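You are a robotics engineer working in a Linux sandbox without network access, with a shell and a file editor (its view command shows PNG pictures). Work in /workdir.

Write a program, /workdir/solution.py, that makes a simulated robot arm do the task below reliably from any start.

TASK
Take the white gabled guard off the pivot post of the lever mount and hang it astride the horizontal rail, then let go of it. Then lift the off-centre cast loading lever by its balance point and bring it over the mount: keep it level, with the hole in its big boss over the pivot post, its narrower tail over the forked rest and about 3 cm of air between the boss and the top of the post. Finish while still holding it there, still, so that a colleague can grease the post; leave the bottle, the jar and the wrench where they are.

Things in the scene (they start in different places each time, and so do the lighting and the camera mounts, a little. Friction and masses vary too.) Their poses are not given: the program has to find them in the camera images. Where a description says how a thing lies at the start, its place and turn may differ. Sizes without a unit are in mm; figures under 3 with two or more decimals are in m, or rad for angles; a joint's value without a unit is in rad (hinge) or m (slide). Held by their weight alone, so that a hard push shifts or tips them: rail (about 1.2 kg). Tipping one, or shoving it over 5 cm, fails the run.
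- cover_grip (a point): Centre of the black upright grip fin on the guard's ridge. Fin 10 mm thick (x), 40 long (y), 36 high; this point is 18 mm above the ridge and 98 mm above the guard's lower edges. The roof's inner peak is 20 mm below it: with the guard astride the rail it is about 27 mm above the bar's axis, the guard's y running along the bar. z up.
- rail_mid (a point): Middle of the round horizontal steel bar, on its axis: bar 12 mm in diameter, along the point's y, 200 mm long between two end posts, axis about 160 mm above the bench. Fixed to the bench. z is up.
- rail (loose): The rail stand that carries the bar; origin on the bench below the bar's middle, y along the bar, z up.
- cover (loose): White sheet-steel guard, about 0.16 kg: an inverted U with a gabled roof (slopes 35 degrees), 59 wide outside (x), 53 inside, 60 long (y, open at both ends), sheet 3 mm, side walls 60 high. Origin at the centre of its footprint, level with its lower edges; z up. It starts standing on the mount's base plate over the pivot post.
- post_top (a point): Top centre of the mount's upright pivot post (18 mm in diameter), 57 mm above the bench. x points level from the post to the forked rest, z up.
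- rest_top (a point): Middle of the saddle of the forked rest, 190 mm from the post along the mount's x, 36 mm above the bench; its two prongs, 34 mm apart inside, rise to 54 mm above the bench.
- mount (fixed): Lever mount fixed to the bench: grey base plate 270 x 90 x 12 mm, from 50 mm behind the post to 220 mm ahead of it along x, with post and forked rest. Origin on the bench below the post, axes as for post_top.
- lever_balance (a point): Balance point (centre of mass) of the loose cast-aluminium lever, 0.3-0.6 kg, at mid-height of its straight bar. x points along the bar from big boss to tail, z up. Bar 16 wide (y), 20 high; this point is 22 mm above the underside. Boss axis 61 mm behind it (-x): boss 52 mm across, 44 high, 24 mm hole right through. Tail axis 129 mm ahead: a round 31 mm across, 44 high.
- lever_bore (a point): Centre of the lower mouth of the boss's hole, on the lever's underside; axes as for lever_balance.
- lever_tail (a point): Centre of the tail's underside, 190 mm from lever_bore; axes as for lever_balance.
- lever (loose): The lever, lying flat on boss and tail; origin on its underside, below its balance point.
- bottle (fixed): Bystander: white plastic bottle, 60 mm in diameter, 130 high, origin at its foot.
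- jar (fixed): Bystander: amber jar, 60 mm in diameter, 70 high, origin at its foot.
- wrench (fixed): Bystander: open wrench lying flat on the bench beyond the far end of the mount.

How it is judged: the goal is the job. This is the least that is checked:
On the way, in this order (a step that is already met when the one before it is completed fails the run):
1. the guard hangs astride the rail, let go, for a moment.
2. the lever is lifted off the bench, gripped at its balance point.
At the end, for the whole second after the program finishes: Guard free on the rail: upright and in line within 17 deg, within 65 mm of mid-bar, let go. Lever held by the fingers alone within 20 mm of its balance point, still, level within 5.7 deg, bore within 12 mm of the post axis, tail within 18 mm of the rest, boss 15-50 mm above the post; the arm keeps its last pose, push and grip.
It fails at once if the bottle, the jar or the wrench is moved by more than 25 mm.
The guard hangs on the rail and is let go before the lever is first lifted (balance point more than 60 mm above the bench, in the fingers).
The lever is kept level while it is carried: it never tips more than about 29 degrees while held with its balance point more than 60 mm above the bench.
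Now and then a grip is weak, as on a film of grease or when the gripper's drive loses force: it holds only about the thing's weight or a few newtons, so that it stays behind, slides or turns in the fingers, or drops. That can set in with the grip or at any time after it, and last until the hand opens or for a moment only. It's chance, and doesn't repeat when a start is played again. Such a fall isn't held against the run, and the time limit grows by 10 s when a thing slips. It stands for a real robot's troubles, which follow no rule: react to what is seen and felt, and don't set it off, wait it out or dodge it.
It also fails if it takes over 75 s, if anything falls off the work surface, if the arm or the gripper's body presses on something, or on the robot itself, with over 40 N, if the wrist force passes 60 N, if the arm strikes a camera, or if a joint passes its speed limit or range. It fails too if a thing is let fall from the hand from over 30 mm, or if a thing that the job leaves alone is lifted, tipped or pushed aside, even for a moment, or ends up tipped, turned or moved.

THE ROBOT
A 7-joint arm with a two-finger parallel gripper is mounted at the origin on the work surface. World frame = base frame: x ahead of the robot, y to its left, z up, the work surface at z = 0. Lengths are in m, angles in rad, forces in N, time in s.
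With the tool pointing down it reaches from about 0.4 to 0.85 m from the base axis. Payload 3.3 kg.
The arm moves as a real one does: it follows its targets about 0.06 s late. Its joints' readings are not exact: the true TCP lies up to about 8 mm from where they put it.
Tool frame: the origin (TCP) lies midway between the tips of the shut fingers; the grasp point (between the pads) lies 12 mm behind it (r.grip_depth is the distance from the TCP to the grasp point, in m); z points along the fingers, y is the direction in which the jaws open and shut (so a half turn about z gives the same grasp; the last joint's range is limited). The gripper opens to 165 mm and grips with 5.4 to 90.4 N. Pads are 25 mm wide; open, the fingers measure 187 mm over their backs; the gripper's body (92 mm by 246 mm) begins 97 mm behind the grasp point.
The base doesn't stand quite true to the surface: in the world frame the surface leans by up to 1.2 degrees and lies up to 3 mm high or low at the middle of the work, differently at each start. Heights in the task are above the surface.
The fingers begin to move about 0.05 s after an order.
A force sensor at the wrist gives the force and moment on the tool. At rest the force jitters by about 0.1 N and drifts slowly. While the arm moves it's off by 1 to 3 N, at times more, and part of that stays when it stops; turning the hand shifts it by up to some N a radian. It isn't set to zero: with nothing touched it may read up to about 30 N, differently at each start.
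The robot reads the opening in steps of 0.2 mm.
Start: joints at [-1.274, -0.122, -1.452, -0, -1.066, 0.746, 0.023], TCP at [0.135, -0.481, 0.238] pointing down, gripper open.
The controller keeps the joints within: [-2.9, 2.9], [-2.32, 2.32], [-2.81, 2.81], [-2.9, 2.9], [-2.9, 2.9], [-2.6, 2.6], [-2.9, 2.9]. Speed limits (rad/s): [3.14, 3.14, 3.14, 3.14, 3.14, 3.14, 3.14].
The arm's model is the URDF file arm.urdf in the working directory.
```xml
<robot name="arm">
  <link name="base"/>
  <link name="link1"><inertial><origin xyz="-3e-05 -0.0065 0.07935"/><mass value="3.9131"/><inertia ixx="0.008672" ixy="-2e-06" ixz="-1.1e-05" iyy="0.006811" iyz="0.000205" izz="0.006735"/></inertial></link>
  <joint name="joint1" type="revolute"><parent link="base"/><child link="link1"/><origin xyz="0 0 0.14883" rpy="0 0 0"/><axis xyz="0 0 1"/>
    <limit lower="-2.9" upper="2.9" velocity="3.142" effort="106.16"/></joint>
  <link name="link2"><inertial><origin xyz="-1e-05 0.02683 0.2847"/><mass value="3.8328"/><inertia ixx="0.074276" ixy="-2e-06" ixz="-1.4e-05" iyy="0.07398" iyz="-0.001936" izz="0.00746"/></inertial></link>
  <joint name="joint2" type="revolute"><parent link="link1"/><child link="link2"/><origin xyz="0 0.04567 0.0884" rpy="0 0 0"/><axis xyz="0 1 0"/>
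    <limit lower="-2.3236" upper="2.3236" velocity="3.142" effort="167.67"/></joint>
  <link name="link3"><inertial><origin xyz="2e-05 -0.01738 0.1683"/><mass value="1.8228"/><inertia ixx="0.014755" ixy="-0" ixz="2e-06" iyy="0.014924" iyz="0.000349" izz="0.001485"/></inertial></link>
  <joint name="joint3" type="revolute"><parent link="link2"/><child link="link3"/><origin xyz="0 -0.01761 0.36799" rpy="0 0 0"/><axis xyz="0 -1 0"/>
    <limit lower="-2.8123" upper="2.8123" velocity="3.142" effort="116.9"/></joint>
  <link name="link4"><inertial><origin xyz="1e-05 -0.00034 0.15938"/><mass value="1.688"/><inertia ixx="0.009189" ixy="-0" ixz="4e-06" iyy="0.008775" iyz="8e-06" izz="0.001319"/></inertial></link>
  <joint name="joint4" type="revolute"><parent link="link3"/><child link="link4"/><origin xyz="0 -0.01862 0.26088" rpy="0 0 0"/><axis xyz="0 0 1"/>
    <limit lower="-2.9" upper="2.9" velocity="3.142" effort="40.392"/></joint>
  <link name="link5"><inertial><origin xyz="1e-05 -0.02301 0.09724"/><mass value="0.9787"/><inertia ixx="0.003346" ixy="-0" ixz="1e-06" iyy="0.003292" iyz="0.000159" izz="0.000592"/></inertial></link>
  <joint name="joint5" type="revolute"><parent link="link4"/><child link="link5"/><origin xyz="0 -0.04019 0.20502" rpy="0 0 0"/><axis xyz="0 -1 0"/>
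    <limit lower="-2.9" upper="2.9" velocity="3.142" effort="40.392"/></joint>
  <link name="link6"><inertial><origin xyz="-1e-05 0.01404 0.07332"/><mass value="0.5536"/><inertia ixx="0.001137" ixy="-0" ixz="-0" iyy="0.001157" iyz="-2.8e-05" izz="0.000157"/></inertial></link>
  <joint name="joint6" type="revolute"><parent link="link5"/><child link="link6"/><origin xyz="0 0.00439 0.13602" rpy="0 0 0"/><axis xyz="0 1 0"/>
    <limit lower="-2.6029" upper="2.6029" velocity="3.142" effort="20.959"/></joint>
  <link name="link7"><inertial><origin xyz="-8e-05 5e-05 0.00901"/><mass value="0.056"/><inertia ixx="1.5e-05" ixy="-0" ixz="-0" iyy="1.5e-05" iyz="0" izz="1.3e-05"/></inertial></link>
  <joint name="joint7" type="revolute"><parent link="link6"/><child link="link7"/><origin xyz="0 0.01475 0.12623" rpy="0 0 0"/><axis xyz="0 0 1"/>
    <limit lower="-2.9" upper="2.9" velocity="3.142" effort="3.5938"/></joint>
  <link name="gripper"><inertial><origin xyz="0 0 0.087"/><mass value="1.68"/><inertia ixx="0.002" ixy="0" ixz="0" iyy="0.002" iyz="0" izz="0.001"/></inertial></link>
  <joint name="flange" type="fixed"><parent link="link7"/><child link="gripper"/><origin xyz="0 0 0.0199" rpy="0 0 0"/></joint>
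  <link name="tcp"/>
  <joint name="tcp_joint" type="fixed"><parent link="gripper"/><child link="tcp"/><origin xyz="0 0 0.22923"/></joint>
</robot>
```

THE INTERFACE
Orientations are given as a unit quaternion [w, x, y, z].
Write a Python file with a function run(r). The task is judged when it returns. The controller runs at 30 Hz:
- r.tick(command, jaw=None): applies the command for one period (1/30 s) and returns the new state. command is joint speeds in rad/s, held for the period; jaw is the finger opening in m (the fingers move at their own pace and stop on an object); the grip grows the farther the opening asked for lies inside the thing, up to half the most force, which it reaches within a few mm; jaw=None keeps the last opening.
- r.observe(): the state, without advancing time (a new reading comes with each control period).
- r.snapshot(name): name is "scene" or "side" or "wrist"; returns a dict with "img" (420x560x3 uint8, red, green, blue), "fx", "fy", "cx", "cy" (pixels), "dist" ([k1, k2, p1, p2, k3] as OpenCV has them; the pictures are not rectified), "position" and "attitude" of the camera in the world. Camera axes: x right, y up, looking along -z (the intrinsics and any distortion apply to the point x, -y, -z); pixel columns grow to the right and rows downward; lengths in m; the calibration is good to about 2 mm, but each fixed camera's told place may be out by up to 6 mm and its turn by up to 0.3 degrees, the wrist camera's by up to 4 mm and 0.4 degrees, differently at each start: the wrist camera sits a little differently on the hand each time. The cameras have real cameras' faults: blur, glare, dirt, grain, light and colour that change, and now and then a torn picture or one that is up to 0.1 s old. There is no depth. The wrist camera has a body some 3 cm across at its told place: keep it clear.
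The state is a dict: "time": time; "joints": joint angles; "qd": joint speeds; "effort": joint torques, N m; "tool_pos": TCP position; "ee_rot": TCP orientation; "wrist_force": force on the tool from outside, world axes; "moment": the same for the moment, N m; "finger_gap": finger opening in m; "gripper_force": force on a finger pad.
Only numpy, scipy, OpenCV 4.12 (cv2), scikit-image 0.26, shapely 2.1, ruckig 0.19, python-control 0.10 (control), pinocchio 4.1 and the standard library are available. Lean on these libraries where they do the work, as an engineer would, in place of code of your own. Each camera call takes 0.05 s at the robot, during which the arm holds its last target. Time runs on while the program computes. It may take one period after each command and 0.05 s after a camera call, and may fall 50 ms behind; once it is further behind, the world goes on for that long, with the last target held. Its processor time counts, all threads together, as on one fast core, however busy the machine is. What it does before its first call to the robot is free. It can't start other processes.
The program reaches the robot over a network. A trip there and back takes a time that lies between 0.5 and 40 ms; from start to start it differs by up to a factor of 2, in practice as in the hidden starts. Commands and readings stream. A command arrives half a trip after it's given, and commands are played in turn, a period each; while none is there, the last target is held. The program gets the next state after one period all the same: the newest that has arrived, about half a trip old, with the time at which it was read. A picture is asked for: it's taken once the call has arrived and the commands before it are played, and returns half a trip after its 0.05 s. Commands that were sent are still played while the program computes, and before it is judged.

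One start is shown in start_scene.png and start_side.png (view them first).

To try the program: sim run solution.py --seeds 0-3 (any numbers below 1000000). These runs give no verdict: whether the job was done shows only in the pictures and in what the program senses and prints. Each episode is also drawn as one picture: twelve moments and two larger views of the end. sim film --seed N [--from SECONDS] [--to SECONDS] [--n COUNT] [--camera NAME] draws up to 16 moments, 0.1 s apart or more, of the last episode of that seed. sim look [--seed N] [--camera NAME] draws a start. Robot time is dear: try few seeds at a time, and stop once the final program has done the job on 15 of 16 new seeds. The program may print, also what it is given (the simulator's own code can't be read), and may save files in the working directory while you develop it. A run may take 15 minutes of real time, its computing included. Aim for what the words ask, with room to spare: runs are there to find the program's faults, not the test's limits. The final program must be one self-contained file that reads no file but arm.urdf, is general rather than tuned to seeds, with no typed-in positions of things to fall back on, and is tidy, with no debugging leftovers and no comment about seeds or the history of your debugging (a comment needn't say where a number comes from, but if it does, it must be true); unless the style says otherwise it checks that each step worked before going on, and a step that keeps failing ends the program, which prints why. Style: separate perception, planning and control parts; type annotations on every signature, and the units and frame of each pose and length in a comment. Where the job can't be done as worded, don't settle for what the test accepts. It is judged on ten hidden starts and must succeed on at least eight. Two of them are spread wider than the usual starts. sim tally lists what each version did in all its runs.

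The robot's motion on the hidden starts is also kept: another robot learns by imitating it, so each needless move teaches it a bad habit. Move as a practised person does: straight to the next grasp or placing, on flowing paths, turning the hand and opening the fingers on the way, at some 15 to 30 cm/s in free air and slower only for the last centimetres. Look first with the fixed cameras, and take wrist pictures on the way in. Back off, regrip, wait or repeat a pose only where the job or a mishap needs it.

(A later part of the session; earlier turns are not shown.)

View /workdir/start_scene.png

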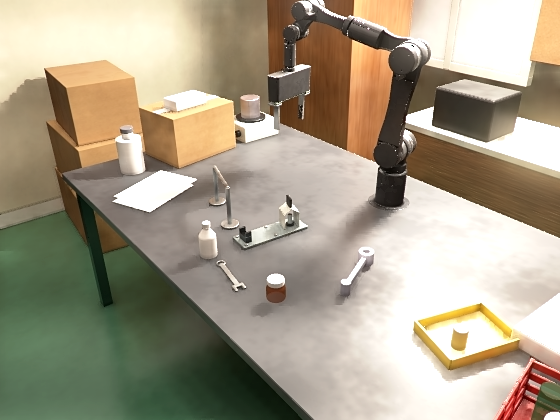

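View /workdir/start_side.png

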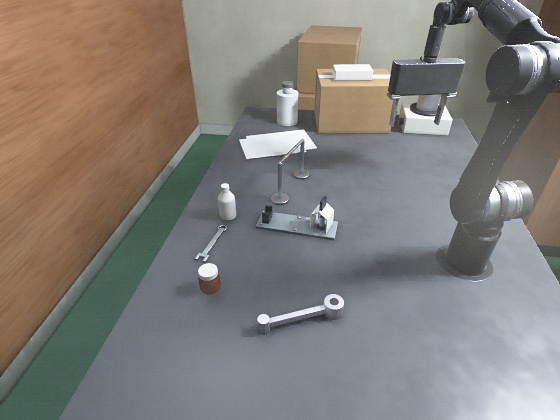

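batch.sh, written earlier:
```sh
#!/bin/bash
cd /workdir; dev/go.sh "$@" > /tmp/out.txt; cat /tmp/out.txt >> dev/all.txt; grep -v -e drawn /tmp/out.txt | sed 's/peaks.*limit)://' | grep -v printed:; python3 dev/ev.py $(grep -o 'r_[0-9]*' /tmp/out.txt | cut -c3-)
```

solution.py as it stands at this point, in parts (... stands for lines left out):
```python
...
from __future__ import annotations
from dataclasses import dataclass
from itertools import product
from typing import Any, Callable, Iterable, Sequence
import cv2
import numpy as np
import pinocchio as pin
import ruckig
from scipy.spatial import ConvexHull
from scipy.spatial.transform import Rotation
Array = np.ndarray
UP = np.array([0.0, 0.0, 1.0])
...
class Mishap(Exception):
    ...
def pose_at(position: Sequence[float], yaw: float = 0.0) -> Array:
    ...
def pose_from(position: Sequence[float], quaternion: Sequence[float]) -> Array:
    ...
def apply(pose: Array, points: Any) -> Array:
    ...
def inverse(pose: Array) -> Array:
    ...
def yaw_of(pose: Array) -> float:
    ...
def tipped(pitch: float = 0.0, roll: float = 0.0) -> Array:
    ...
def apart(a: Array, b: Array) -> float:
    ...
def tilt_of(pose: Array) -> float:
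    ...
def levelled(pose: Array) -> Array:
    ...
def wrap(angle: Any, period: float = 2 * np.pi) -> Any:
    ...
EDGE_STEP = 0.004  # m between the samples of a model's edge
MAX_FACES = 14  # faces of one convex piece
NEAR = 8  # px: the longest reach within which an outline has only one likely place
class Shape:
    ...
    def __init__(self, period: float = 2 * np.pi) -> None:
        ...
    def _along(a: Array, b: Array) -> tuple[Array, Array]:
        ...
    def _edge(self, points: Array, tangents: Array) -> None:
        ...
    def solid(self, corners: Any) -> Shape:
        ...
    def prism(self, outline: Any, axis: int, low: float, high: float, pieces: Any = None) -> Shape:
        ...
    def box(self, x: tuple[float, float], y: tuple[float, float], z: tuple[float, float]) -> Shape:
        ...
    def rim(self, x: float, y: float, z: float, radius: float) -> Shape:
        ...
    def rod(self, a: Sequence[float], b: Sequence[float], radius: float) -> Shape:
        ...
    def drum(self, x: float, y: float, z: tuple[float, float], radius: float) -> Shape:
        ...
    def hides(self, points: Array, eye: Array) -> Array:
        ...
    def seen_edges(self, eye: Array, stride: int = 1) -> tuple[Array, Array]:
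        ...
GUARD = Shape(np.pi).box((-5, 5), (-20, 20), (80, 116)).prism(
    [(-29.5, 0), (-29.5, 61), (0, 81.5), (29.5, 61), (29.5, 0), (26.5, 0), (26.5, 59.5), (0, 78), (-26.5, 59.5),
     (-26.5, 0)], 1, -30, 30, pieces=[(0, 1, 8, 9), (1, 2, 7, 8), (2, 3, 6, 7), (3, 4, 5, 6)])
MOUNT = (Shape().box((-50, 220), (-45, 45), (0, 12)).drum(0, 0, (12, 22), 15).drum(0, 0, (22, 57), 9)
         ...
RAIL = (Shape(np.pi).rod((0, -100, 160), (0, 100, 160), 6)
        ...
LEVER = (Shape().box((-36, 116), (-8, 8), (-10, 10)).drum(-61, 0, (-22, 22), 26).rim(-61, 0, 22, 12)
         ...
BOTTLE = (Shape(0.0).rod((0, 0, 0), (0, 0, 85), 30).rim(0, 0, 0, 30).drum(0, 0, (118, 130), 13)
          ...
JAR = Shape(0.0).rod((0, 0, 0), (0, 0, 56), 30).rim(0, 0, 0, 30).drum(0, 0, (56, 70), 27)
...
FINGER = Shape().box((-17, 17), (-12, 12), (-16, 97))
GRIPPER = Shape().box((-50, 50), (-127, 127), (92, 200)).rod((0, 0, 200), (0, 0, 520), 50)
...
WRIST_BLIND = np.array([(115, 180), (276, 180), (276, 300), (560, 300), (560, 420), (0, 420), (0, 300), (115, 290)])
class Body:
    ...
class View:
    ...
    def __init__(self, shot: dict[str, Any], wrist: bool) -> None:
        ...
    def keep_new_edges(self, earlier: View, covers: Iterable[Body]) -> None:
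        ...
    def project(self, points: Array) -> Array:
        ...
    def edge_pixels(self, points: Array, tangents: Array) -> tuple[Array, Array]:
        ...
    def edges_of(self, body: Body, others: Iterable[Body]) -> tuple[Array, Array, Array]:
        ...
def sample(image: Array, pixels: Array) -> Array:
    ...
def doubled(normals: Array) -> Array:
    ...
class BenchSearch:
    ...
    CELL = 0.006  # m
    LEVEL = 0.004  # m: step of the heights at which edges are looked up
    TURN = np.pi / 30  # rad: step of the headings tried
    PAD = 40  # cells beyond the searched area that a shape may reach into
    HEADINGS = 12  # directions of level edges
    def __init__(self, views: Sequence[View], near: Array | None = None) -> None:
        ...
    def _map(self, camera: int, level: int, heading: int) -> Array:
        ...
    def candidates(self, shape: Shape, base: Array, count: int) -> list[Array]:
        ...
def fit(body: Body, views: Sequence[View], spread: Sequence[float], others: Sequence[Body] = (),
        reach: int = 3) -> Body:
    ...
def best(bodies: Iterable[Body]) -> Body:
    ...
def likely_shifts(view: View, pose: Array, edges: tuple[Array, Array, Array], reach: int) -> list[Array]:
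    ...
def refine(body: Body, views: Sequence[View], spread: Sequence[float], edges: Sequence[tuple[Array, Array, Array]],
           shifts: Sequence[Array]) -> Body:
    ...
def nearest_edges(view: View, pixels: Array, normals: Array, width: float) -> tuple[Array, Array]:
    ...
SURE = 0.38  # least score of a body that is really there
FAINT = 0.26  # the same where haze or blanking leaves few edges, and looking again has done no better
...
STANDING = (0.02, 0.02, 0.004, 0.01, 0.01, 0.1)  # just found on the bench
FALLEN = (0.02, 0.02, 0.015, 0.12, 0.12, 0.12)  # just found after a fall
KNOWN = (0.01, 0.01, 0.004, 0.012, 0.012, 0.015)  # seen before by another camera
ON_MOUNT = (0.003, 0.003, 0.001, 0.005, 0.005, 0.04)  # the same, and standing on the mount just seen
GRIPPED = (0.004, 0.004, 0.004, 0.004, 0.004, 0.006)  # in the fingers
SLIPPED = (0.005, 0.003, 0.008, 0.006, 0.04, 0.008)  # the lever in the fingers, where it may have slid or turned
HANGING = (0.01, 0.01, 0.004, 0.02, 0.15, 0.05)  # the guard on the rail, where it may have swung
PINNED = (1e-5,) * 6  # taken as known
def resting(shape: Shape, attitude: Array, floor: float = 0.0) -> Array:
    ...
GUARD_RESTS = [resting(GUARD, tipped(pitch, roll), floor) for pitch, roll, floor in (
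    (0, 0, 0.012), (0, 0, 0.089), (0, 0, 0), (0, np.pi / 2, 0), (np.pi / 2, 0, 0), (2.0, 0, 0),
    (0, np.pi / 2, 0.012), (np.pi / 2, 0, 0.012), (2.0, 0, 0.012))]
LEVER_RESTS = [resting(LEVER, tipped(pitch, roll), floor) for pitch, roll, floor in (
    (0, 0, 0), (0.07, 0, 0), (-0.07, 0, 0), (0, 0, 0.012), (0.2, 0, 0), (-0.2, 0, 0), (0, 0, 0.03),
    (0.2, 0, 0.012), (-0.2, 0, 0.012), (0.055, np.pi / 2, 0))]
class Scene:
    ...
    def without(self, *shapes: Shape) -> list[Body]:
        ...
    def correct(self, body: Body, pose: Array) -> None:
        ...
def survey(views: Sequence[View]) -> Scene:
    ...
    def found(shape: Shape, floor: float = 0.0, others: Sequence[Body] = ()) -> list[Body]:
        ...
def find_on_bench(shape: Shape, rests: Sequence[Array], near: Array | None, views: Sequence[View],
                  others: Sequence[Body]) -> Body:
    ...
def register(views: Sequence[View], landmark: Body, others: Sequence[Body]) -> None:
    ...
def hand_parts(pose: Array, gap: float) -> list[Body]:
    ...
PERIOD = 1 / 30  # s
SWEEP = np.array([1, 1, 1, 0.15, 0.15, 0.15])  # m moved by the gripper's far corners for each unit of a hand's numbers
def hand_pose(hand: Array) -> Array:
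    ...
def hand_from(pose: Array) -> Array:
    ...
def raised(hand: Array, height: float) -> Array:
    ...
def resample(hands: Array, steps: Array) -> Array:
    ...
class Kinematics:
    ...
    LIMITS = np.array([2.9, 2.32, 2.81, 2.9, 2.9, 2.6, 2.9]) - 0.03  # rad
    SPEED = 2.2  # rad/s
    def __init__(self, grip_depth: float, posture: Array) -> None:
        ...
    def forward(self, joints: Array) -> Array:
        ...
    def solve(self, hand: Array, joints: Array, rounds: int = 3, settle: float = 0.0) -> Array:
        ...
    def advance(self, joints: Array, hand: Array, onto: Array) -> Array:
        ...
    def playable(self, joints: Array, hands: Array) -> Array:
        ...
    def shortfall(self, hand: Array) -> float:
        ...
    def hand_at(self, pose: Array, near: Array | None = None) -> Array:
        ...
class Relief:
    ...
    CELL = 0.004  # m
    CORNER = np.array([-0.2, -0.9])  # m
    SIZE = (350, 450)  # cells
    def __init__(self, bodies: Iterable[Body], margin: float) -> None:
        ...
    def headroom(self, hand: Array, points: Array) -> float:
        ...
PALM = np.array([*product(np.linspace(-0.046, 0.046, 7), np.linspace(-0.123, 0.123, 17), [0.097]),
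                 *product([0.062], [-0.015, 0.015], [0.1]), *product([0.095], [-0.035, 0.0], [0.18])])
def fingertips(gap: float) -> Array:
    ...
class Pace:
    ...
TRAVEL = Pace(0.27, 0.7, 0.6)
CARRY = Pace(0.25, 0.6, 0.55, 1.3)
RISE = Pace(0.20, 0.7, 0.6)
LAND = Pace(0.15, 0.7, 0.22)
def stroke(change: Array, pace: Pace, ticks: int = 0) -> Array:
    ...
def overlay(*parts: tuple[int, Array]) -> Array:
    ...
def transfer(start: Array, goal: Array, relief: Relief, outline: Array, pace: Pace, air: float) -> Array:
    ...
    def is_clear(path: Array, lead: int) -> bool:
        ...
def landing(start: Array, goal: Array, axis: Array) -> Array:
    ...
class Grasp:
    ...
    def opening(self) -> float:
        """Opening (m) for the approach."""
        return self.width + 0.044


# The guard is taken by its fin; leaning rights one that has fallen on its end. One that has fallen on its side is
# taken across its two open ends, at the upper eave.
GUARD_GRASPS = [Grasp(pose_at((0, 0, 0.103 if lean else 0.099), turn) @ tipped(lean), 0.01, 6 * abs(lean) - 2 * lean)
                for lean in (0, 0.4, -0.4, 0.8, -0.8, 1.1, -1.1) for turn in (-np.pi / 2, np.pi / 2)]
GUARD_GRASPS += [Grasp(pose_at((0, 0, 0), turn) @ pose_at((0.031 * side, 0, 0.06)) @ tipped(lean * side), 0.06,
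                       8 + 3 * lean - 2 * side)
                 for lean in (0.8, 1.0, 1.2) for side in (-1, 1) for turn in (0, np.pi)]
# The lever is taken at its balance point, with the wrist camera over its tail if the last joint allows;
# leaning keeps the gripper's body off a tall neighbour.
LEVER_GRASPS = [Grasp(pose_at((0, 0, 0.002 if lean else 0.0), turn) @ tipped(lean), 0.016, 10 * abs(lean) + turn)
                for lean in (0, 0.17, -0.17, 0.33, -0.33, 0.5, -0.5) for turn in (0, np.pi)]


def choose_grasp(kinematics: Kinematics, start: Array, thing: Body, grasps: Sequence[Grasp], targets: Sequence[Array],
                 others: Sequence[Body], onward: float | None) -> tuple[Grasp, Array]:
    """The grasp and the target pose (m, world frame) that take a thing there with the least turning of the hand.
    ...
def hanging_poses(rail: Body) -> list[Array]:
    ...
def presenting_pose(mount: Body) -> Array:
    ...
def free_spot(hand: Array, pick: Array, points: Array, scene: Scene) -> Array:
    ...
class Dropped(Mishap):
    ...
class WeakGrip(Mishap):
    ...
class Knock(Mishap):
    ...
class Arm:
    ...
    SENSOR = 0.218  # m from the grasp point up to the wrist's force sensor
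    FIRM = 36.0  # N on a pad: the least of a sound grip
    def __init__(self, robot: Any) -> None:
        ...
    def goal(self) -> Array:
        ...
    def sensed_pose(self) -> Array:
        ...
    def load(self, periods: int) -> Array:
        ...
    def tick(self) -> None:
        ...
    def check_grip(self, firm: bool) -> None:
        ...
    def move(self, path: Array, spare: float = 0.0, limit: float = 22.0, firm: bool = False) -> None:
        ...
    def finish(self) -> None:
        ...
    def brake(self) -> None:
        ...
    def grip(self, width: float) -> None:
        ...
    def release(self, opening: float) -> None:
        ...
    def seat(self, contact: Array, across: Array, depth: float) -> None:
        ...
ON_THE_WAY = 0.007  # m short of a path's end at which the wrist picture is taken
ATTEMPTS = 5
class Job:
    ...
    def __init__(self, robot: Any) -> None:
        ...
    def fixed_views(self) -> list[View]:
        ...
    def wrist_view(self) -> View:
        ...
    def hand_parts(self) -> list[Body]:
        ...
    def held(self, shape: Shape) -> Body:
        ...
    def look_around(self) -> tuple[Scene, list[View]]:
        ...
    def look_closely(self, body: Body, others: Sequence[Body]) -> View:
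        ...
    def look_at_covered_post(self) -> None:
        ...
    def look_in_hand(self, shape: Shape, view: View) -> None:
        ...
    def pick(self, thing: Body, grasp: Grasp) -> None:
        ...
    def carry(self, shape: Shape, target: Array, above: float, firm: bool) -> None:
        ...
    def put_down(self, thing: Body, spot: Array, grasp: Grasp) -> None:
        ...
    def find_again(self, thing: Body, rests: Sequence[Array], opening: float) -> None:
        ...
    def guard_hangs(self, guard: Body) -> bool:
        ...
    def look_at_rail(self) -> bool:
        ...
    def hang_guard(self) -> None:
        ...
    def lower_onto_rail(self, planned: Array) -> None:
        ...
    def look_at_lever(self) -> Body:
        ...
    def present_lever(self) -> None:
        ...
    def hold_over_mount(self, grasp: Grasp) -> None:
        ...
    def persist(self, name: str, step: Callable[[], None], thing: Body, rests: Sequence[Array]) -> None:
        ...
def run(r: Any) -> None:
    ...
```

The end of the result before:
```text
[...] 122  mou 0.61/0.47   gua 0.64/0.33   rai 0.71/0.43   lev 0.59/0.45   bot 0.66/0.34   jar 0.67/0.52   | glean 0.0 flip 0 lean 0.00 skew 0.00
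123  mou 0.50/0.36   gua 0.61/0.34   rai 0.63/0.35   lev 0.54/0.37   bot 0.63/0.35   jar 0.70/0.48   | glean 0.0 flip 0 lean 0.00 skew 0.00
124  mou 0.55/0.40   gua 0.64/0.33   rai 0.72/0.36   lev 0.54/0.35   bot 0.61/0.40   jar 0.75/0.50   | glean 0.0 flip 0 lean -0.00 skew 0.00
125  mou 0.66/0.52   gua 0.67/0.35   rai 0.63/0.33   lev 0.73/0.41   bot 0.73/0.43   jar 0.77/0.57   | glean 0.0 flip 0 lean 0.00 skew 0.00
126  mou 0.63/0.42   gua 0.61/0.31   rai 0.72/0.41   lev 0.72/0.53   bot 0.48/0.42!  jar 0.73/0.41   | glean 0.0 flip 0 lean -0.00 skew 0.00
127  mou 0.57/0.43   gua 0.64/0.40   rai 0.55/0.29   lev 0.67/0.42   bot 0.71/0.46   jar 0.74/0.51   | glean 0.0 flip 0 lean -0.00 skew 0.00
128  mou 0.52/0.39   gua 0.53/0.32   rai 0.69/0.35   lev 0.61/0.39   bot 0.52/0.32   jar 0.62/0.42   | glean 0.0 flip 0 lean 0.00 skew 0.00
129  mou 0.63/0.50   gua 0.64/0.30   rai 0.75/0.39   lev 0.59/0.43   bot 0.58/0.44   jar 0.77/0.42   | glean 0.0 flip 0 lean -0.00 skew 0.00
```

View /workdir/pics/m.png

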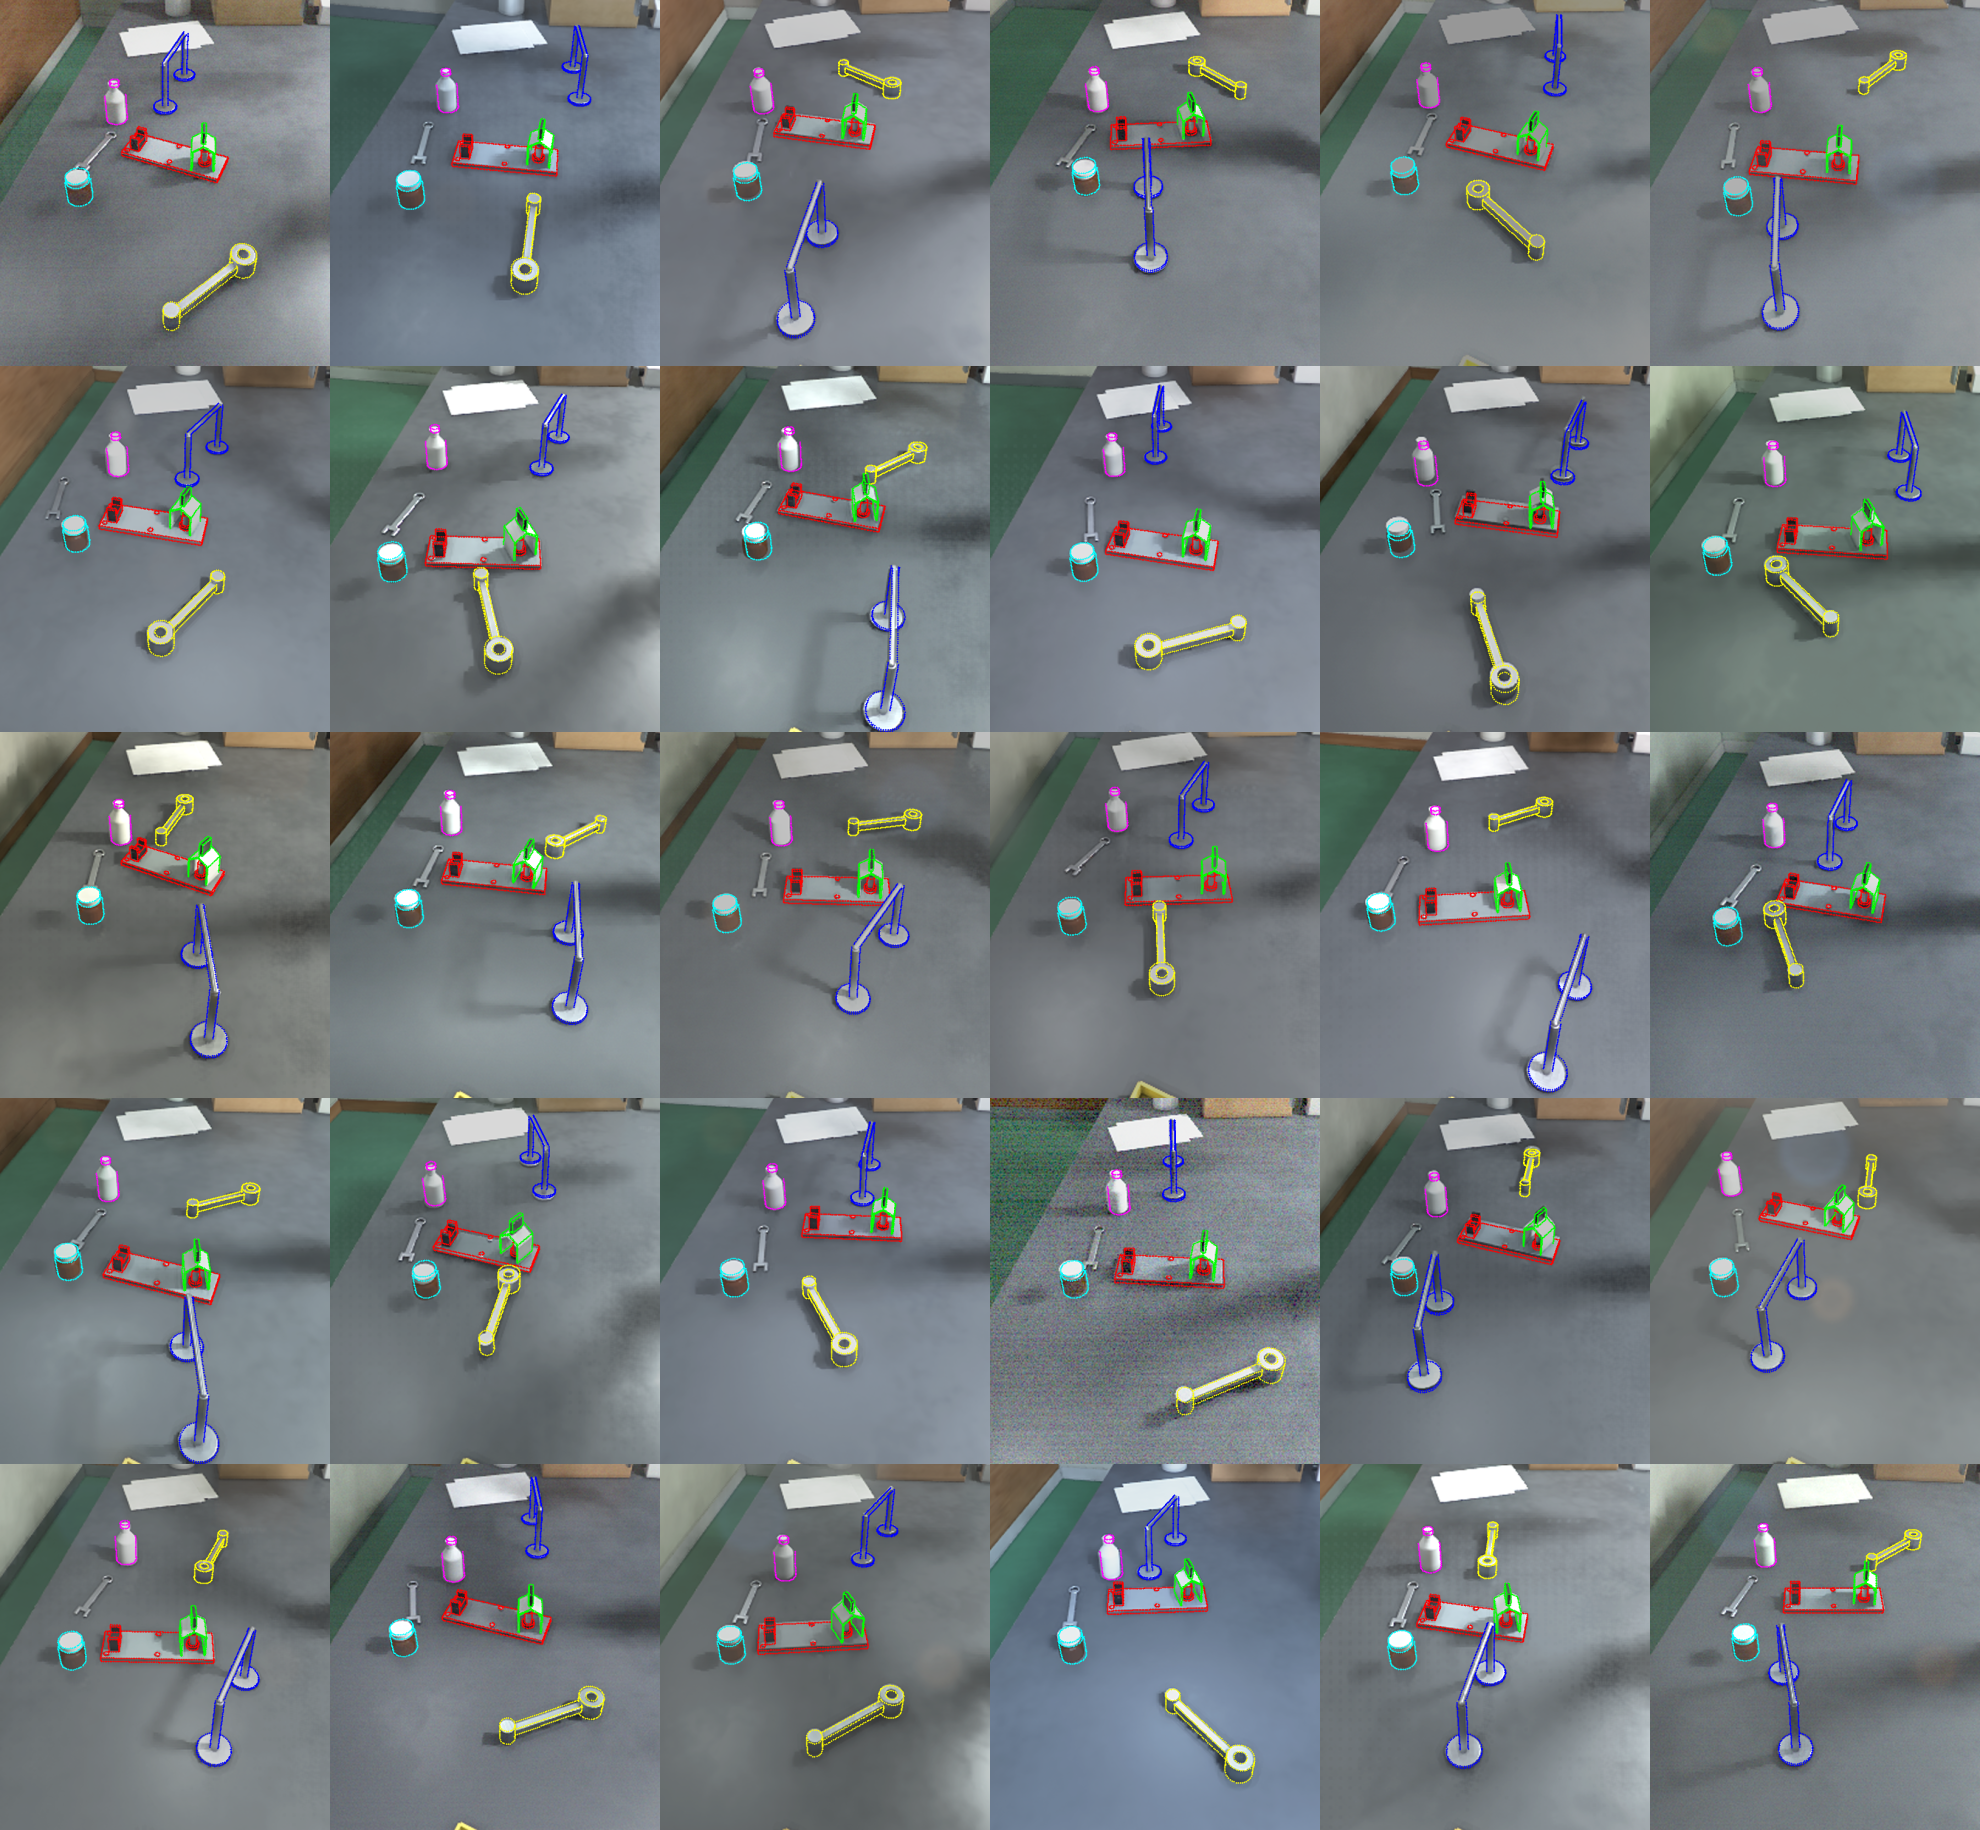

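```bash
cd /workdir; sed -i 's/0.33, -0.33, 0.5, -0.5)/0.33, -0.33, 0.5, -0.5, 0.7, -0.7)/' solution.py; dev/batch.sh 103,113,127,112 0;  (echo "GT=(.15,.55);LT=(.15,.55)"; cat dev/drop.py) > /tmp/f.py; dev/batch.sh 117,123 0 /tmp/f.py
```

```bash
cd /workdir; sed -n '/^SURE/,$p' solution.py | head -420
```

```text
seed 103: ran (18.83 s, 1.14 s of it while the program computed)
   {'wrist_N': 12.21, 'joint_speed': 0.58}
    Holding the lever 33 mm above the post: bore 1.3 mm and tail 1.6 mm off, 0.4 deg from level.
    data/r_260287273.pkl
seed 113: ran (18.07 s, 1.08 s of it while the program computed)
   {'wrist_N': 7.93, 'joint_speed': 0.35}
    Holding the lever 33 mm above the post: bore 1.2 mm and tail 1.2 mm off, 0.5 deg from level.
    data/r_236480077.pkl
seed 127: ran (18.29 s, 1.0 s of it while the program computed)
   {'wrist_N': 7.04, 'joint_speed': 0.32}
    Holding the lever 28 mm above the post: bore 1.6 mm and tail 1.7 mm off, 0.5 deg from level.
    data/r_871096063.pkl
seed 112: ran (18.92 s, 0.97 s of it while the program computed)
   {'wrist_N': 10.48, 'joint_speed': 0.51}
    Holding the lever 28 mm above the post: bore 1.6 mm and tail 2.3 mm off, 0.4 deg from level.
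    data/r_484561447.pkl
4 run
 260287273 lever 0.46 bore [-0.2 -2.1 33.7] tail [-0.2 -3.4] tilt 0.9 | guard 0.65 [-2.8 -1.2 87.6] tilt 1.8 | by [ 1.5  1.5] gap 15.9 F 45
 236480077 lever 0.62 bore [ 2.2 -4.9 30.8] tail [ 2.1 -4.4] tilt 1.7 | guard 0.61 [  1.9   1.4  87.7] tilt 0.3 | by [ 1.7  0.5] gap 15.9 F 45
 871096063 lever 0.55 bore [ 4.5 -5.1 25.6] tail [ 4.4  0.2] tilt 1.7 | guard 0.52 [  2.8   3.3  87.1] tilt 2.6 | by [ 1.2  0.4] gap 15.9 F 45
 484561447 lever 0.63 bore [ 2.3 -5.5 25.3] tail [ 1.7  8.8] tilt 1.9 | guard 0.65 [-0.5 -2.4 85.8] tilt 0.8 | by [ 0.5  1.5] gap 15.9 F 45
seed 117: ran (23.89 s, 0.91 s of it while the program computed)
   {'wrist_N': 7.63, 'joint_speed': 0.38}
    INJECT g 0.28 5.2 [0.426 0.026 0.103]
    5.9 s, guard, try 1: it slipped out of the fingers
    INJECT l 0.36 16.4 [0.612 0.165 0.021]
    17.1 s, lever, try 1: it slipped out of the fingers
    Holding the lever 34 mm above the post: bore 4.6 mm and tail 4.5 mm off, 1.5 deg from level.
    data/r_370976283.pkl
seed 123: ran (25.57 s, 2.27 s of it while the program computed)
   {'wrist_N': 7.27, 'joint_speed': 0.33}
    INJECT g 0.43 5.0 [ 0.517 -0.086  0.127]
    5.7 s, guard, try 1: it slipped out of the fingers
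    INJECT l 0.54 17.2 [ 0.453 -0.253  0.063]
    17.9 s, lever, try 1: it slipped out of the fingers
    Holding the lever 31 mm above the post: bore 1.9 mm and tail 1.9 mm off, 0.3 deg from level.
    data/r_431081333.pkl
2 run
 370976283 lever 0.61 bore [ 2.9 -4.9 31.3] tail [ 2.9 -3.5] tilt 2.0 | guard 0.57 [-6.4 -7.6 89.8] tilt 1.1 | by [ 0.7  0.4] gap 15.9 F 45
 431081333 lever 0.44 bore [ 1.3 -2.6 29.3] tail [ 1.2  0.0] tilt 0.2 | guard 0.61 [-0.4 -0.8 86.8] tilt 0.1 | by [ 1.6  1.0] gap 15.9 F 45
```

```text
SURE = 0.38  # least score of a body that is really there
FAINT = 0.26  # the same where haze or blanking leaves few edges, and looking again has done no better

# Spreads for `fit`: x, y, z (m), then about x, y, z (rad), in the thing's own frame.
STANDING = (0.02, 0.02, 0.004, 0.01, 0.01, 0.1)  # just found on the bench
FALLEN = (0.02, 0.02, 0.015, 0.12, 0.12, 0.12)  # just found after a fall
KNOWN = (0.01, 0.01, 0.004, 0.012, 0.012, 0.015)  # seen before by another camera
ON_MOUNT = (0.003, 0.003, 0.001, 0.005, 0.005, 0.04)  # the same, and standing on the mount just seen
GRIPPED = (0.004, 0.004, 0.004, 0.004, 0.004, 0.006)  # in the fingers
SLIPPED = (0.005, 0.003, 0.008, 0.006, 0.04, 0.008)  # the lever in the fingers, where it may have slid or turned
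HANGING = (0.01, 0.01, 0.004, 0.02, 0.15, 0.05)  # the guard on the rail, where it may have swung
PINNED = (1e-5,) * 6  # taken as known


def resting(shape: Shape, attitude: Array, floor: float = 0.0) -> Array:
    """Pose (m, above the world's origin) of a shape in the given attitude whose lowest point is at height `floor`."""
    return pose_at((0, 0, floor - apply(attitude, shape.points)[:, 2].min())) @ attitude


# How a thing may lie: first as at the start, then as after a fall.
GUARD_RESTS = [resting(GUARD, tipped(pitch, roll), floor) for pitch, roll, floor in (
    (0, 0, 0.012), (0, 0, 0.089), (0, 0, 0), (0, np.pi / 2, 0), (np.pi / 2, 0, 0), (2.0, 0, 0),
    (0, np.pi / 2, 0.012), (np.pi / 2, 0, 0.012), (2.0, 0, 0.012))]
LEVER_RESTS = [resting(LEVER, tipped(pitch, roll), floor) for pitch, roll, floor in (
    (0, 0, 0), (0.07, 0, 0), (-0.07, 0, 0), (0, 0, 0.012), (0.2, 0, 0), (-0.2, 0, 0), (0, 0, 0.03),
    (0.2, 0, 0.012), (-0.2, 0, 0.012), (0.055, np.pi / 2, 0))]


@dataclass
class Scene:
    """Where the things are believed to be (world frame)."""

    mount: Body
    guard: Body
    rail: Body
    lever: Body
    bottle: Body
    jar: Body

    def without(self, *shapes: Shape) -> list[Body]:
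        """All the bodies but those of the given shapes."""
        return [body for body in vars(self).values() if body.shape not in shapes]

    def correct(self, body: Body, pose: Array) -> None:
        """Take the wrist camera's pose (m, world frame) of a body.

        The first such correction is mostly the error between the fixed cameras and the arm, so it shifts everything.
        """
        if not any(other.sighted for other in self.without()):
            shift = pose_at(pose[:3, 3] - body.pose[:3, 3])
            for other in self.without():
                other.pose = shift @ other.pose
        body.pose, body.sighted = pose, True


def survey(views: Sequence[View]) -> Scene:
    """Find all the things, as they stand at the start, in the fixed cameras' pictures."""
    search = BenchSearch(views)

    def found(shape: Shape, floor: float = 0.0, others: Sequence[Body] = ()) -> list[Body]:
        poses = search.candidates(shape, resting(shape, np.eye(4), floor), 4)
        return [fit(Body(shape, pose), views, STANDING, others) for pose in poses]

    # The guard stands over the mount's post; the bottle and the jar look alike but cannot be in one place.
    mount, guard = max(product(found(MOUNT), found(GUARD, 0.012)),
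                       key=lambda two: two[0].score + two[1].score + (apart(two[0].pose, two[1].pose) < 0.035))
    mount, guard = fit(mount, views, STANDING, [guard]), fit(guard, views, STANDING, [mount])
    bottle, jar = max(product(found(BOTTLE), found(JAR)),
                      key=lambda two: two[0].score + two[1].score + (apart(two[0].pose, two[1].pose) > 0.05))
    rail = best(found(RAIL, others=[mount, guard, bottle, jar]))
    lever = best(found(LEVER, others=[mount, guard, bottle, jar, rail]))
    return Scene(mount, guard, rail, lever, bottle, jar)


def find_on_bench(shape: Shape, rests: Sequence[Array], near: Array | None, views: Sequence[View],
                  others: Sequence[Body]) -> Body:
    """Find a thing, near a point (m, world frame) or anywhere, trying the ways it may lie until one is beyond doubt."""
    search = BenchSearch(views, near)
    found: list[Body] = []
    for rest in rests:
        found += [fit(Body(shape, pose), views, FALLEN, others) for pose in search.candidates(shape, rest, 3)]
        if best(found).score > 0.52:
            break
    return best(found)


def register(views: Sequence[View], landmark: Body, others: Sequence[Body]) -> None:
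    """Shift the pictures so that a body with a well-known pose appears where it should."""
    for view in views:
        view.slack = 10.0
        view.centre = view.centre + fit(landmark, [view], PINNED, others, reach=7).shifts[0]
        view.slack = 0.7


def hand_parts(pose: Array, gap: float) -> list[Body]:
    """The gripper and its fingers, for a hand frame's pose (m, world frame) and an opening (m)."""
    return [Body(GRIPPER, pose)] + [Body(FINGER, pose @ pose_at((0, side * (gap / 2 + 0.008), 0))) for side in (-1, 1)]


# ======================================================================================
# Planning: kinematics, clearance and paths
#
# The hand frame sits at the grasp point: x towards the wrist camera's side, y along the jaws,
# z back along the fingers (up when they point down). A "hand" is that frame in the world as
# [x, y, z (m), heading, lean, roll (rad, about z, y, x in turn)].
# ======================================================================================

PERIOD = 1 / 30  # s
SWEEP = np.array([1, 1, 1, 0.15, 0.15, 0.15])  # m moved by the gripper's far corners for each unit of a hand's numbers


def hand_pose(hand: Array) -> Array:
    """4x4 pose (m, world frame) of a hand."""
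    pose = pose_at(hand[:3])
    pose[:3, :3] = pin.rpy.rpyToMatrix(hand[5], hand[4], hand[3])
    return pose


def hand_from(pose: Array) -> Array:
    """The hand at a 4x4 pose (m, world frame), its heading within half a turn of pointing away from the base."""
    roll, lean, heading = pin.rpy.matrixToRpy(np.ascontiguousarray(pose[:3, :3]))
    outward = np.arctan2(pose[1, 3], pose[0, 3])
    return np.r_[pose[:3, 3], outward + wrap(heading - outward), lean, roll]


def raised(hand: Array, height: float) -> Array:
    """The same hand `height` (m) higher."""
    return hand + [0, 0, height, 0, 0, 0]


def resample(hands: Array, steps: Array) -> Array:
    """The hands of a path at fractional step numbers."""
    return np.stack([np.interp(steps, np.arange(len(hands)), column) for column in hands.T], axis=1)


class Kinematics:
    """Forward and inverse kinematics of the hand frame."""

    LIMITS = np.array([2.9, 2.32, 2.81, 2.9, 2.9, 2.6, 2.9]) - 0.03  # rad
    SPEED = 2.2  # rad/s

    def __init__(self, grip_depth: float, posture: Array) -> None:
        self.model = pin.buildModelFromUrdf("arm.urdf")
        tcp = self.model.frames[self.model.getFrameId("tcp")]
        self.tcp_to_hand = pin.SE3(np.diag([-1.0, 1, -1]), np.array([0, 0, -grip_depth]))
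        self.frame = self.model.addFrame(
            pin.Frame("hand", tcp.parentJoint, tcp.placement * self.tcp_to_hand, pin.FrameType.OP_FRAME))
        self.data = self.model.createData()
        self.posture = posture  # rad: the spare joint is used to stay near this

    def forward(self, joints: Array) -> Array:
        """Pose of the hand frame (m, world frame)."""
        pin.framesForwardKinematics(self.model, self.data, joints)
        return self.data.oMf[self.frame].homogeneous

    def solve(self, hand: Array, joints: Array, rounds: int = 3, settle: float = 0.0) -> Array:
        """Joints (rad) near the given ones that reach a hand, moved the share `settle` towards the posture."""
        goal = hand_pose(hand)
        for _ in range(rounds):
            pose = self.forward(joints)
            error = np.r_[goal[:3, 3] - pose[:3, 3], pin.log3(goal[:3, :3] @ pose[:3, :3].T)]
            jacobian = pin.computeFrameJacobian(self.model, self.data, joints, self.frame, pin.LOCAL_WORLD_ALIGNED)
            drift = settle * (self.posture - joints) * [0, 1, 1, 1, 1, 1, 0]
            step = jacobian.T @ np.linalg.solve(jacobian @ jacobian.T + 1e-5 * np.eye(6), error - jacobian @ drift)
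            joints = joints + np.clip(step + drift, -0.4, 0.4)
        return joints

    def advance(self, joints: Array, hand: Array, onto: Array) -> Array:
        """Joints (rad) for the next hand of a path; they drift towards the posture only as the hand travels."""
        return self.solve(onto, joints, 2, 2 * float(np.linalg.norm((onto - hand)[:3])))

    def playable(self, joints: Array, hands: Array) -> Array:
        """A path of hands, the first being where the joints (rad) are, slowed down if the joints need that."""
        fastest = 0.0
        for hand, onto in zip(hands, hands[1:]):
            before, joints = joints, self.advance(joints, hand, onto)
            fastest = max(fastest, np.abs(joints - before).max() / (self.SPEED * PERIOD))
            if fastest > 3 or (np.abs(joints[:6]) > self.LIMITS[:6]).any():
                raise Mishap("the way there is out of the arm's reach")
        if fastest <= 1:
            return hands
        return resample(hands, np.linspace(0, len(hands) - 1, int(np.ceil(fastest * len(hands)))))

    def shortfall(self, hand: Array) -> float:
        """How far (rad) a hand's heading overruns the last joint's range; infinite if the arm can't reach it."""
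        outward = np.arctan2(hand[1], hand[0])
        joints = np.r_[outward, self.posture[1:6], outward - hand[3]]
        for share in (0.0, 0.35, 0.7, 1.0):
            joints = self.solve(hand * [1, 1, 1, 1, share, share], joints, 4, 0.1)
        missed = np.abs(self.forward(joints) - hand_pose(hand)).max() > 0.003
        wrist = np.array([self.data.oMi[n].translation for n in (5, 6, 7)])  # m, world frame
        cramped = np.hypot(wrist[:, 0], wrist[:, 1]).min() < 0.2 or wrist[:, 2].min() < 0.12 or joints[2] > -0.5
        if missed or cramped or (np.abs(joints[:6]) > self.LIMITS[:6] - 0.2).any():
            return np.inf
        return float(np.clip(joints[6], 0.02 - self.LIMITS[6], self.LIMITS[6] - 0.02) - joints[6])

    def hand_at(self, pose: Array, near: Array | None = None) -> Array:
        """The hand at a pose (m, world frame), turned back as far as the last joint's range demands.

        With `near`, the heading is taken on the same turn as that hand's.
        """
        hand = hand_from(pose)
        if near is not None:
            hand[3] = near[3] + wrap(hand[3] - near[3])
        shortfall = self.shortfall(hand)
        if abs(shortfall) > 0.4:
            raise Mishap("the place is out of the arm's reach")
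        return hand - [0, 0, 0, shortfall, 0, 0]


class Relief:
    """Height of the things on the bench, each widened by a margin (m, world frame)."""

    CELL = 0.004  # m
    CORNER = np.array([-0.2, -0.9])  # m
    SIZE = (350, 450)  # cells

    def __init__(self, bodies: Iterable[Body], margin: float) -> None:
        heights = np.zeros(self.SIZE, np.float32)
        pieces = [apply(body.pose, piece) for body in bodies for piece in body.shape.pieces]
        for corners in sorted(pieces, key=lambda piece: piece[:, 2].max()):
            cells = np.round((corners[:, :2] - self.CORNER) / self.CELL).astype(np.int32)
            cv2.fillConvexPoly(heights, cv2.convexHull(cells[:, ::-1].copy()), float(corners[:, 2].max()))
        width = 2 * round(margin / self.CELL) + 1
        self.heights = cv2.dilate(heights, cv2.getStructuringElement(cv2.MORPH_ELLIPSE, (width, width)))

    def headroom(self, hand: Array, points: Array) -> float:
        """Least height (m) above the relief of points given in the hand frame (m)."""
        world = apply(hand_pose(hand), points)
        cells = np.clip(np.round((world[:, :2] - self.CORNER) / self.CELL).astype(int), 0, np.subtract(self.SIZE, 1))
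        return float((world[:, 2] - self.heights[cells[:, 0], cells[:, 1]]).min())


# Underside of the gripper's body, the bracket on it and the wrist camera (m, hand frame).
PALM = np.array([*product(np.linspace(-0.046, 0.046, 7), np.linspace(-0.123, 0.123, 17), [0.097]),
                 *product([0.062], [-0.015, 0.015], [0.1]), *product([0.095], [-0.035, 0.0], [0.18])])


def fingertips(gap: float) -> Array:
    """Corners of the fingers' tips (m, hand frame) at an opening (m)."""
    return np.array([(x, side * (gap / 2 + back), -0.012)
                     for x in (-0.0125, 0.0125) for side in (-1, 1) for back in (0, 0.011)])


@dataclass(frozen=True)
class Pace:
    """Limits of one stroke."""

    speed: float  # m/s
    speed_up: float  # m/s^2
    slow_down: float  # m/s^2
    turn: float = 1.5  # rad/s


TRAVEL = Pace(0.27, 0.7, 0.6)
CARRY = Pace(0.25, 0.6, 0.55, 1.3)
RISE = Pace(0.20, 0.7, 0.6)
LAND = Pace(0.15, 0.7, 0.22)


def stroke(change: Array, pace: Pace, ticks: int = 0) -> Array:
    """A jerk-limited straight move from rest to rest, as the hand's offset after each of at least `ticks` periods."""
    length = max(np.linalg.norm(change[:3]), np.linalg.norm(change[3:]) * pace.speed / pace.turn, 1e-5)
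    wish = ruckig.InputParameter(1)
    wish.current_position, wish.target_position = [0.0], [length]
    wish.max_velocity, wish.max_jerk = [pace.speed], [6 * pace.speed_up]
    wish.max_acceleration, wish.min_acceleration = [pace.speed_up], [-pace.slow_down]
    course = ruckig.Trajectory(1)
    ruckig.Ruckig(1).calculate(wish, course)
    count = max(ticks, int(np.ceil(course.duration / PERIOD)))
    shares = [course.at_time(course.duration * (k + 1) / count)[0][0] / length for k in range(count)]
    return np.outer(shares, change)


def overlay(*parts: tuple[int, Array]) -> Array:
    """The sum of strokes that each start after their own number of periods."""
    total = np.zeros((max(start + len(part) for start, part in parts), 6))
    for start, part in parts:
        if len(part):
            total[start:start + len(part)] += part
            total[start + len(part):] += part[-1]
    return total


def transfer(start: Array, goal: Array, relief: Relief, outline: Array, pace: Pace, air: float) -> Array:
    """One flowing path of offsets from hand to hand that keeps the outline (m, hand frame) `air` (m) over the relief.

    A rise, a level move and a descent overlap as far as that clearance lets them; rising a little higher than
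    needed rounds the corners.
    """
    level = stroke((goal - start) * [1, 1, 0, 1, 1, 1], pace)
    underway = np.minimum(*(np.linalg.norm((level - end) * SWEEP, axis=1) for end in (0, level[-1]))) > 0.003
    needed = np.array([air - relief.headroom(start + offset, outline) if moving else -np.inf
                       for offset, moving in zip(level, underway)])  # m above the start
    top = max(needed.max() + 0.012, goal[2] - start[2], 0.0)
    up, down = raised(np.zeros(6), top), raised(np.zeros(6), goal[2] - start[2] - top)

    def is_clear(path: Array, lead: int) -> bool:
        return bool((path[lead:lead + len(level), 2] >= needed - 1e-4).all())

    rise = stroke(up, RISE)
    lead = next(n for n in range(len(rise) + 1) if is_clear(overlay((0, rise), (n, level)), n))
    arrival = lead + len(level)
    for begin in range(len(rise) * 2 // 3, max(arrival, len(rise)) + 3, 2):
        descent = stroke(down, RISE, arrival + 3 - begin if down[2] < -0.002 else 0)
        path = overlay((0, rise), (lead, level), (begin, descent))
        if is_clear(path, lead):
            break
    return path


def landing(start: Array, goal: Array, axis: Array) -> Array:
    """The last centimetres along a unit axis (world frame), as offsets: lined up first, slowing down to the goal."""
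    along = np.r_[axis * ((goal - start)[:3] @ axis), 0, 0, 0]
    inward = stroke(along, LAND)
    return overlay((0, inward), (0, stroke(goal - start - along, CARRY, len(inward) // 2)))


@dataclass(frozen=True)
class Grasp:
    """One way to hold a thing."""

    hold: Array  # pose of the hand frame in the thing's frame (m)
    width: float  # m between the pads
    cost: float  # how awkward it is, as rad of turning

    @property
    def opening(self) -> float:
        """Opening (m) for the approach."""
        return self.width + 0.044


# The guard is taken by its fin; leaning rights one that has fallen on its end. One that has fallen on its side is
# taken across its two open ends, at the upper eave.
GUARD_GRASPS = [Grasp(pose_at((0, 0, 0.103 if lean else 0.099), turn) @ tipped(lean), 0.01, 6 * abs(lean) - 2 * lean)
                for lean in (0, 0.4, -0.4, 0.8, -0.8, 1.1, -1.1) for turn in (-np.pi / 2, np.pi / 2)]
GUARD_GRASPS += [Grasp(pose_at((0, 0, 0), turn) @ pose_at((0.031 * side, 0, 0.06)) @ tipped(lean * side), 0.06,
                       8 + 3 * lean - 2 * side)
                 for lean in (0.8, 1.0, 1.2) for side in (-1, 1) for turn in (0, np.pi)]
# The lever is taken at its balance point, with the wrist camera over its tail if the last joint allows;
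# leaning keeps the gripper's body off a tall neighbour.
LEVER_GRASPS = [Grasp(pose_at((0, 0, 0.002 if lean else 0.0), turn) @ tipped(lean), 0.016, 10 * abs(lean) + turn)
                for lean in (0, 0.17, -0.17, 0.33, -0.33, 0.5, -0.5, 0.7, -0.7) for turn in (0, np.pi)]


def choose_grasp(kinematics: Kinematics, start: Array, thing: Body, grasps: Sequence[Grasp], targets: Sequence[Array],
                 others: Sequence[Body], onward: float | None) -> tuple[Grasp, Array]:
    """The grasp and the target pose (m, world frame) that take a thing there with the least turning of the hand.

    `start` is the hand now and `onward` the heading (rad, world frame) that it will need afterwards, if any.
    """
    wide, tight = Relief(others, 0.012), Relief(others, 0.0)
    options = []
    for grasp, target in product(grasps, targets):
        tilts = tilt_of(thing.pose @ grasp.hold), tilt_of(target @ grasp.hold)
        pick, place = hand_from(thing.pose @ grasp.hold), hand_from(target @ grasp.hold)
        if max(tilts) < 1.25 and max(abs(pick[5]), abs(place[5])) < 0.6:
            turns = np.abs(np.diff([start[3], pick[3], place[3], place[3] if onward is None else onward]))
            turning = turns @ (1.0, 1.5, 1.0)  # better to turn while the hand is empty
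            options.append((grasp.cost + turning + 4 * tilts[0] ** 2, grasp, target, pick, place))
    choice, lowest = None, np.inf
    for cost, grasp, target, pick, place in sorted(options, key=lambda option: option[0]):
        if cost >= lowest:
            break
        room = min(wide.headroom(pick, PALM), wide.headroom(place, PALM))
        finger_room = tight.headroom(pick, fingertips(grasp.opening))
        skew = abs(kinematics.shortfall(pick))  # the closing jaws turn the thing by this much
        if room < 0 or finger_room < -0.006 or skew > 0.32:
            continue
        if kinematics.shortfall(place - [0, 0, 0, 0.05, 0, 0]) or kinematics.shortfall(place + [0, 0, 0, 0.05, 0, 0]):
            continue
        cost += 20 * skew + 1000 * max(0.0, 0.01 - room) + 500 * max(0.0, -finger_room)
        if cost < lowest:
            choice, lowest = (grasp, target), cost
    if choice is None:
        raise Mishap("no grasp is both within reach and clear of the other things")
    return choice


def hanging_poses(rail: Body) -> list[Array]:
    """The guard's two poses (m, world frame) astride the middle of the rail."""
    origin = apply(rail.pose, (0, 0, 0.16)) - (0, 0, 0.071)
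    return [pose_at(origin, yaw_of(rail.pose) + turn) for turn in (0, np.pi)]


def presenting_pose(mount: Body) -> Array:
    """The lever's pose (m, world frame): level, its bore 30 mm above the post and its tail over the rest."""
    return pose_at(apply(mount.pose, (0, 0, 0.057)), yaw_of(mount.pose)) @ pose_at((0.061, 0, 0.03 + 0.022))


def free_spot(hand: Array, pick: Array, points: Array, scene: Scene) -> Array:
    """The nearest hand, on the way back to the hand `pick`, that lays the lever's points (m, hand frame) on bare bench."""
    wrench_side = Body(Shape().box((220, 500), (-250, 250), (0, 40)), scene.mount.pose)
    relief = Relief(scene.without(LEVER) + [wrench_side], 0.02)
    bare = relief.headroom(pick, points) - 0.002  # m: headroom of the lever lying on the bench, if that is where it lay
    for share in np.linspace(0, 1, 12) if bare > -0.012 else ():
        spot = np.r_[hand[:2], pick[2], hand[3:]] * (1 - share) + pick * share
        if relief.headroom(spot, points) > bare and relief.headroom(spot, PALM) > 0:
            return spot
    return pick


# ======================================================================================
# Control
# ======================================================================================


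class Dropped(Mishap):
    """The fingers have shut on nothing."""


class WeakGrip(Mishap):
    """The thing is still between the fingers, but no longer held well."""


class Knock(Mishap):
    """The hand has run into something."""


class Arm:
```

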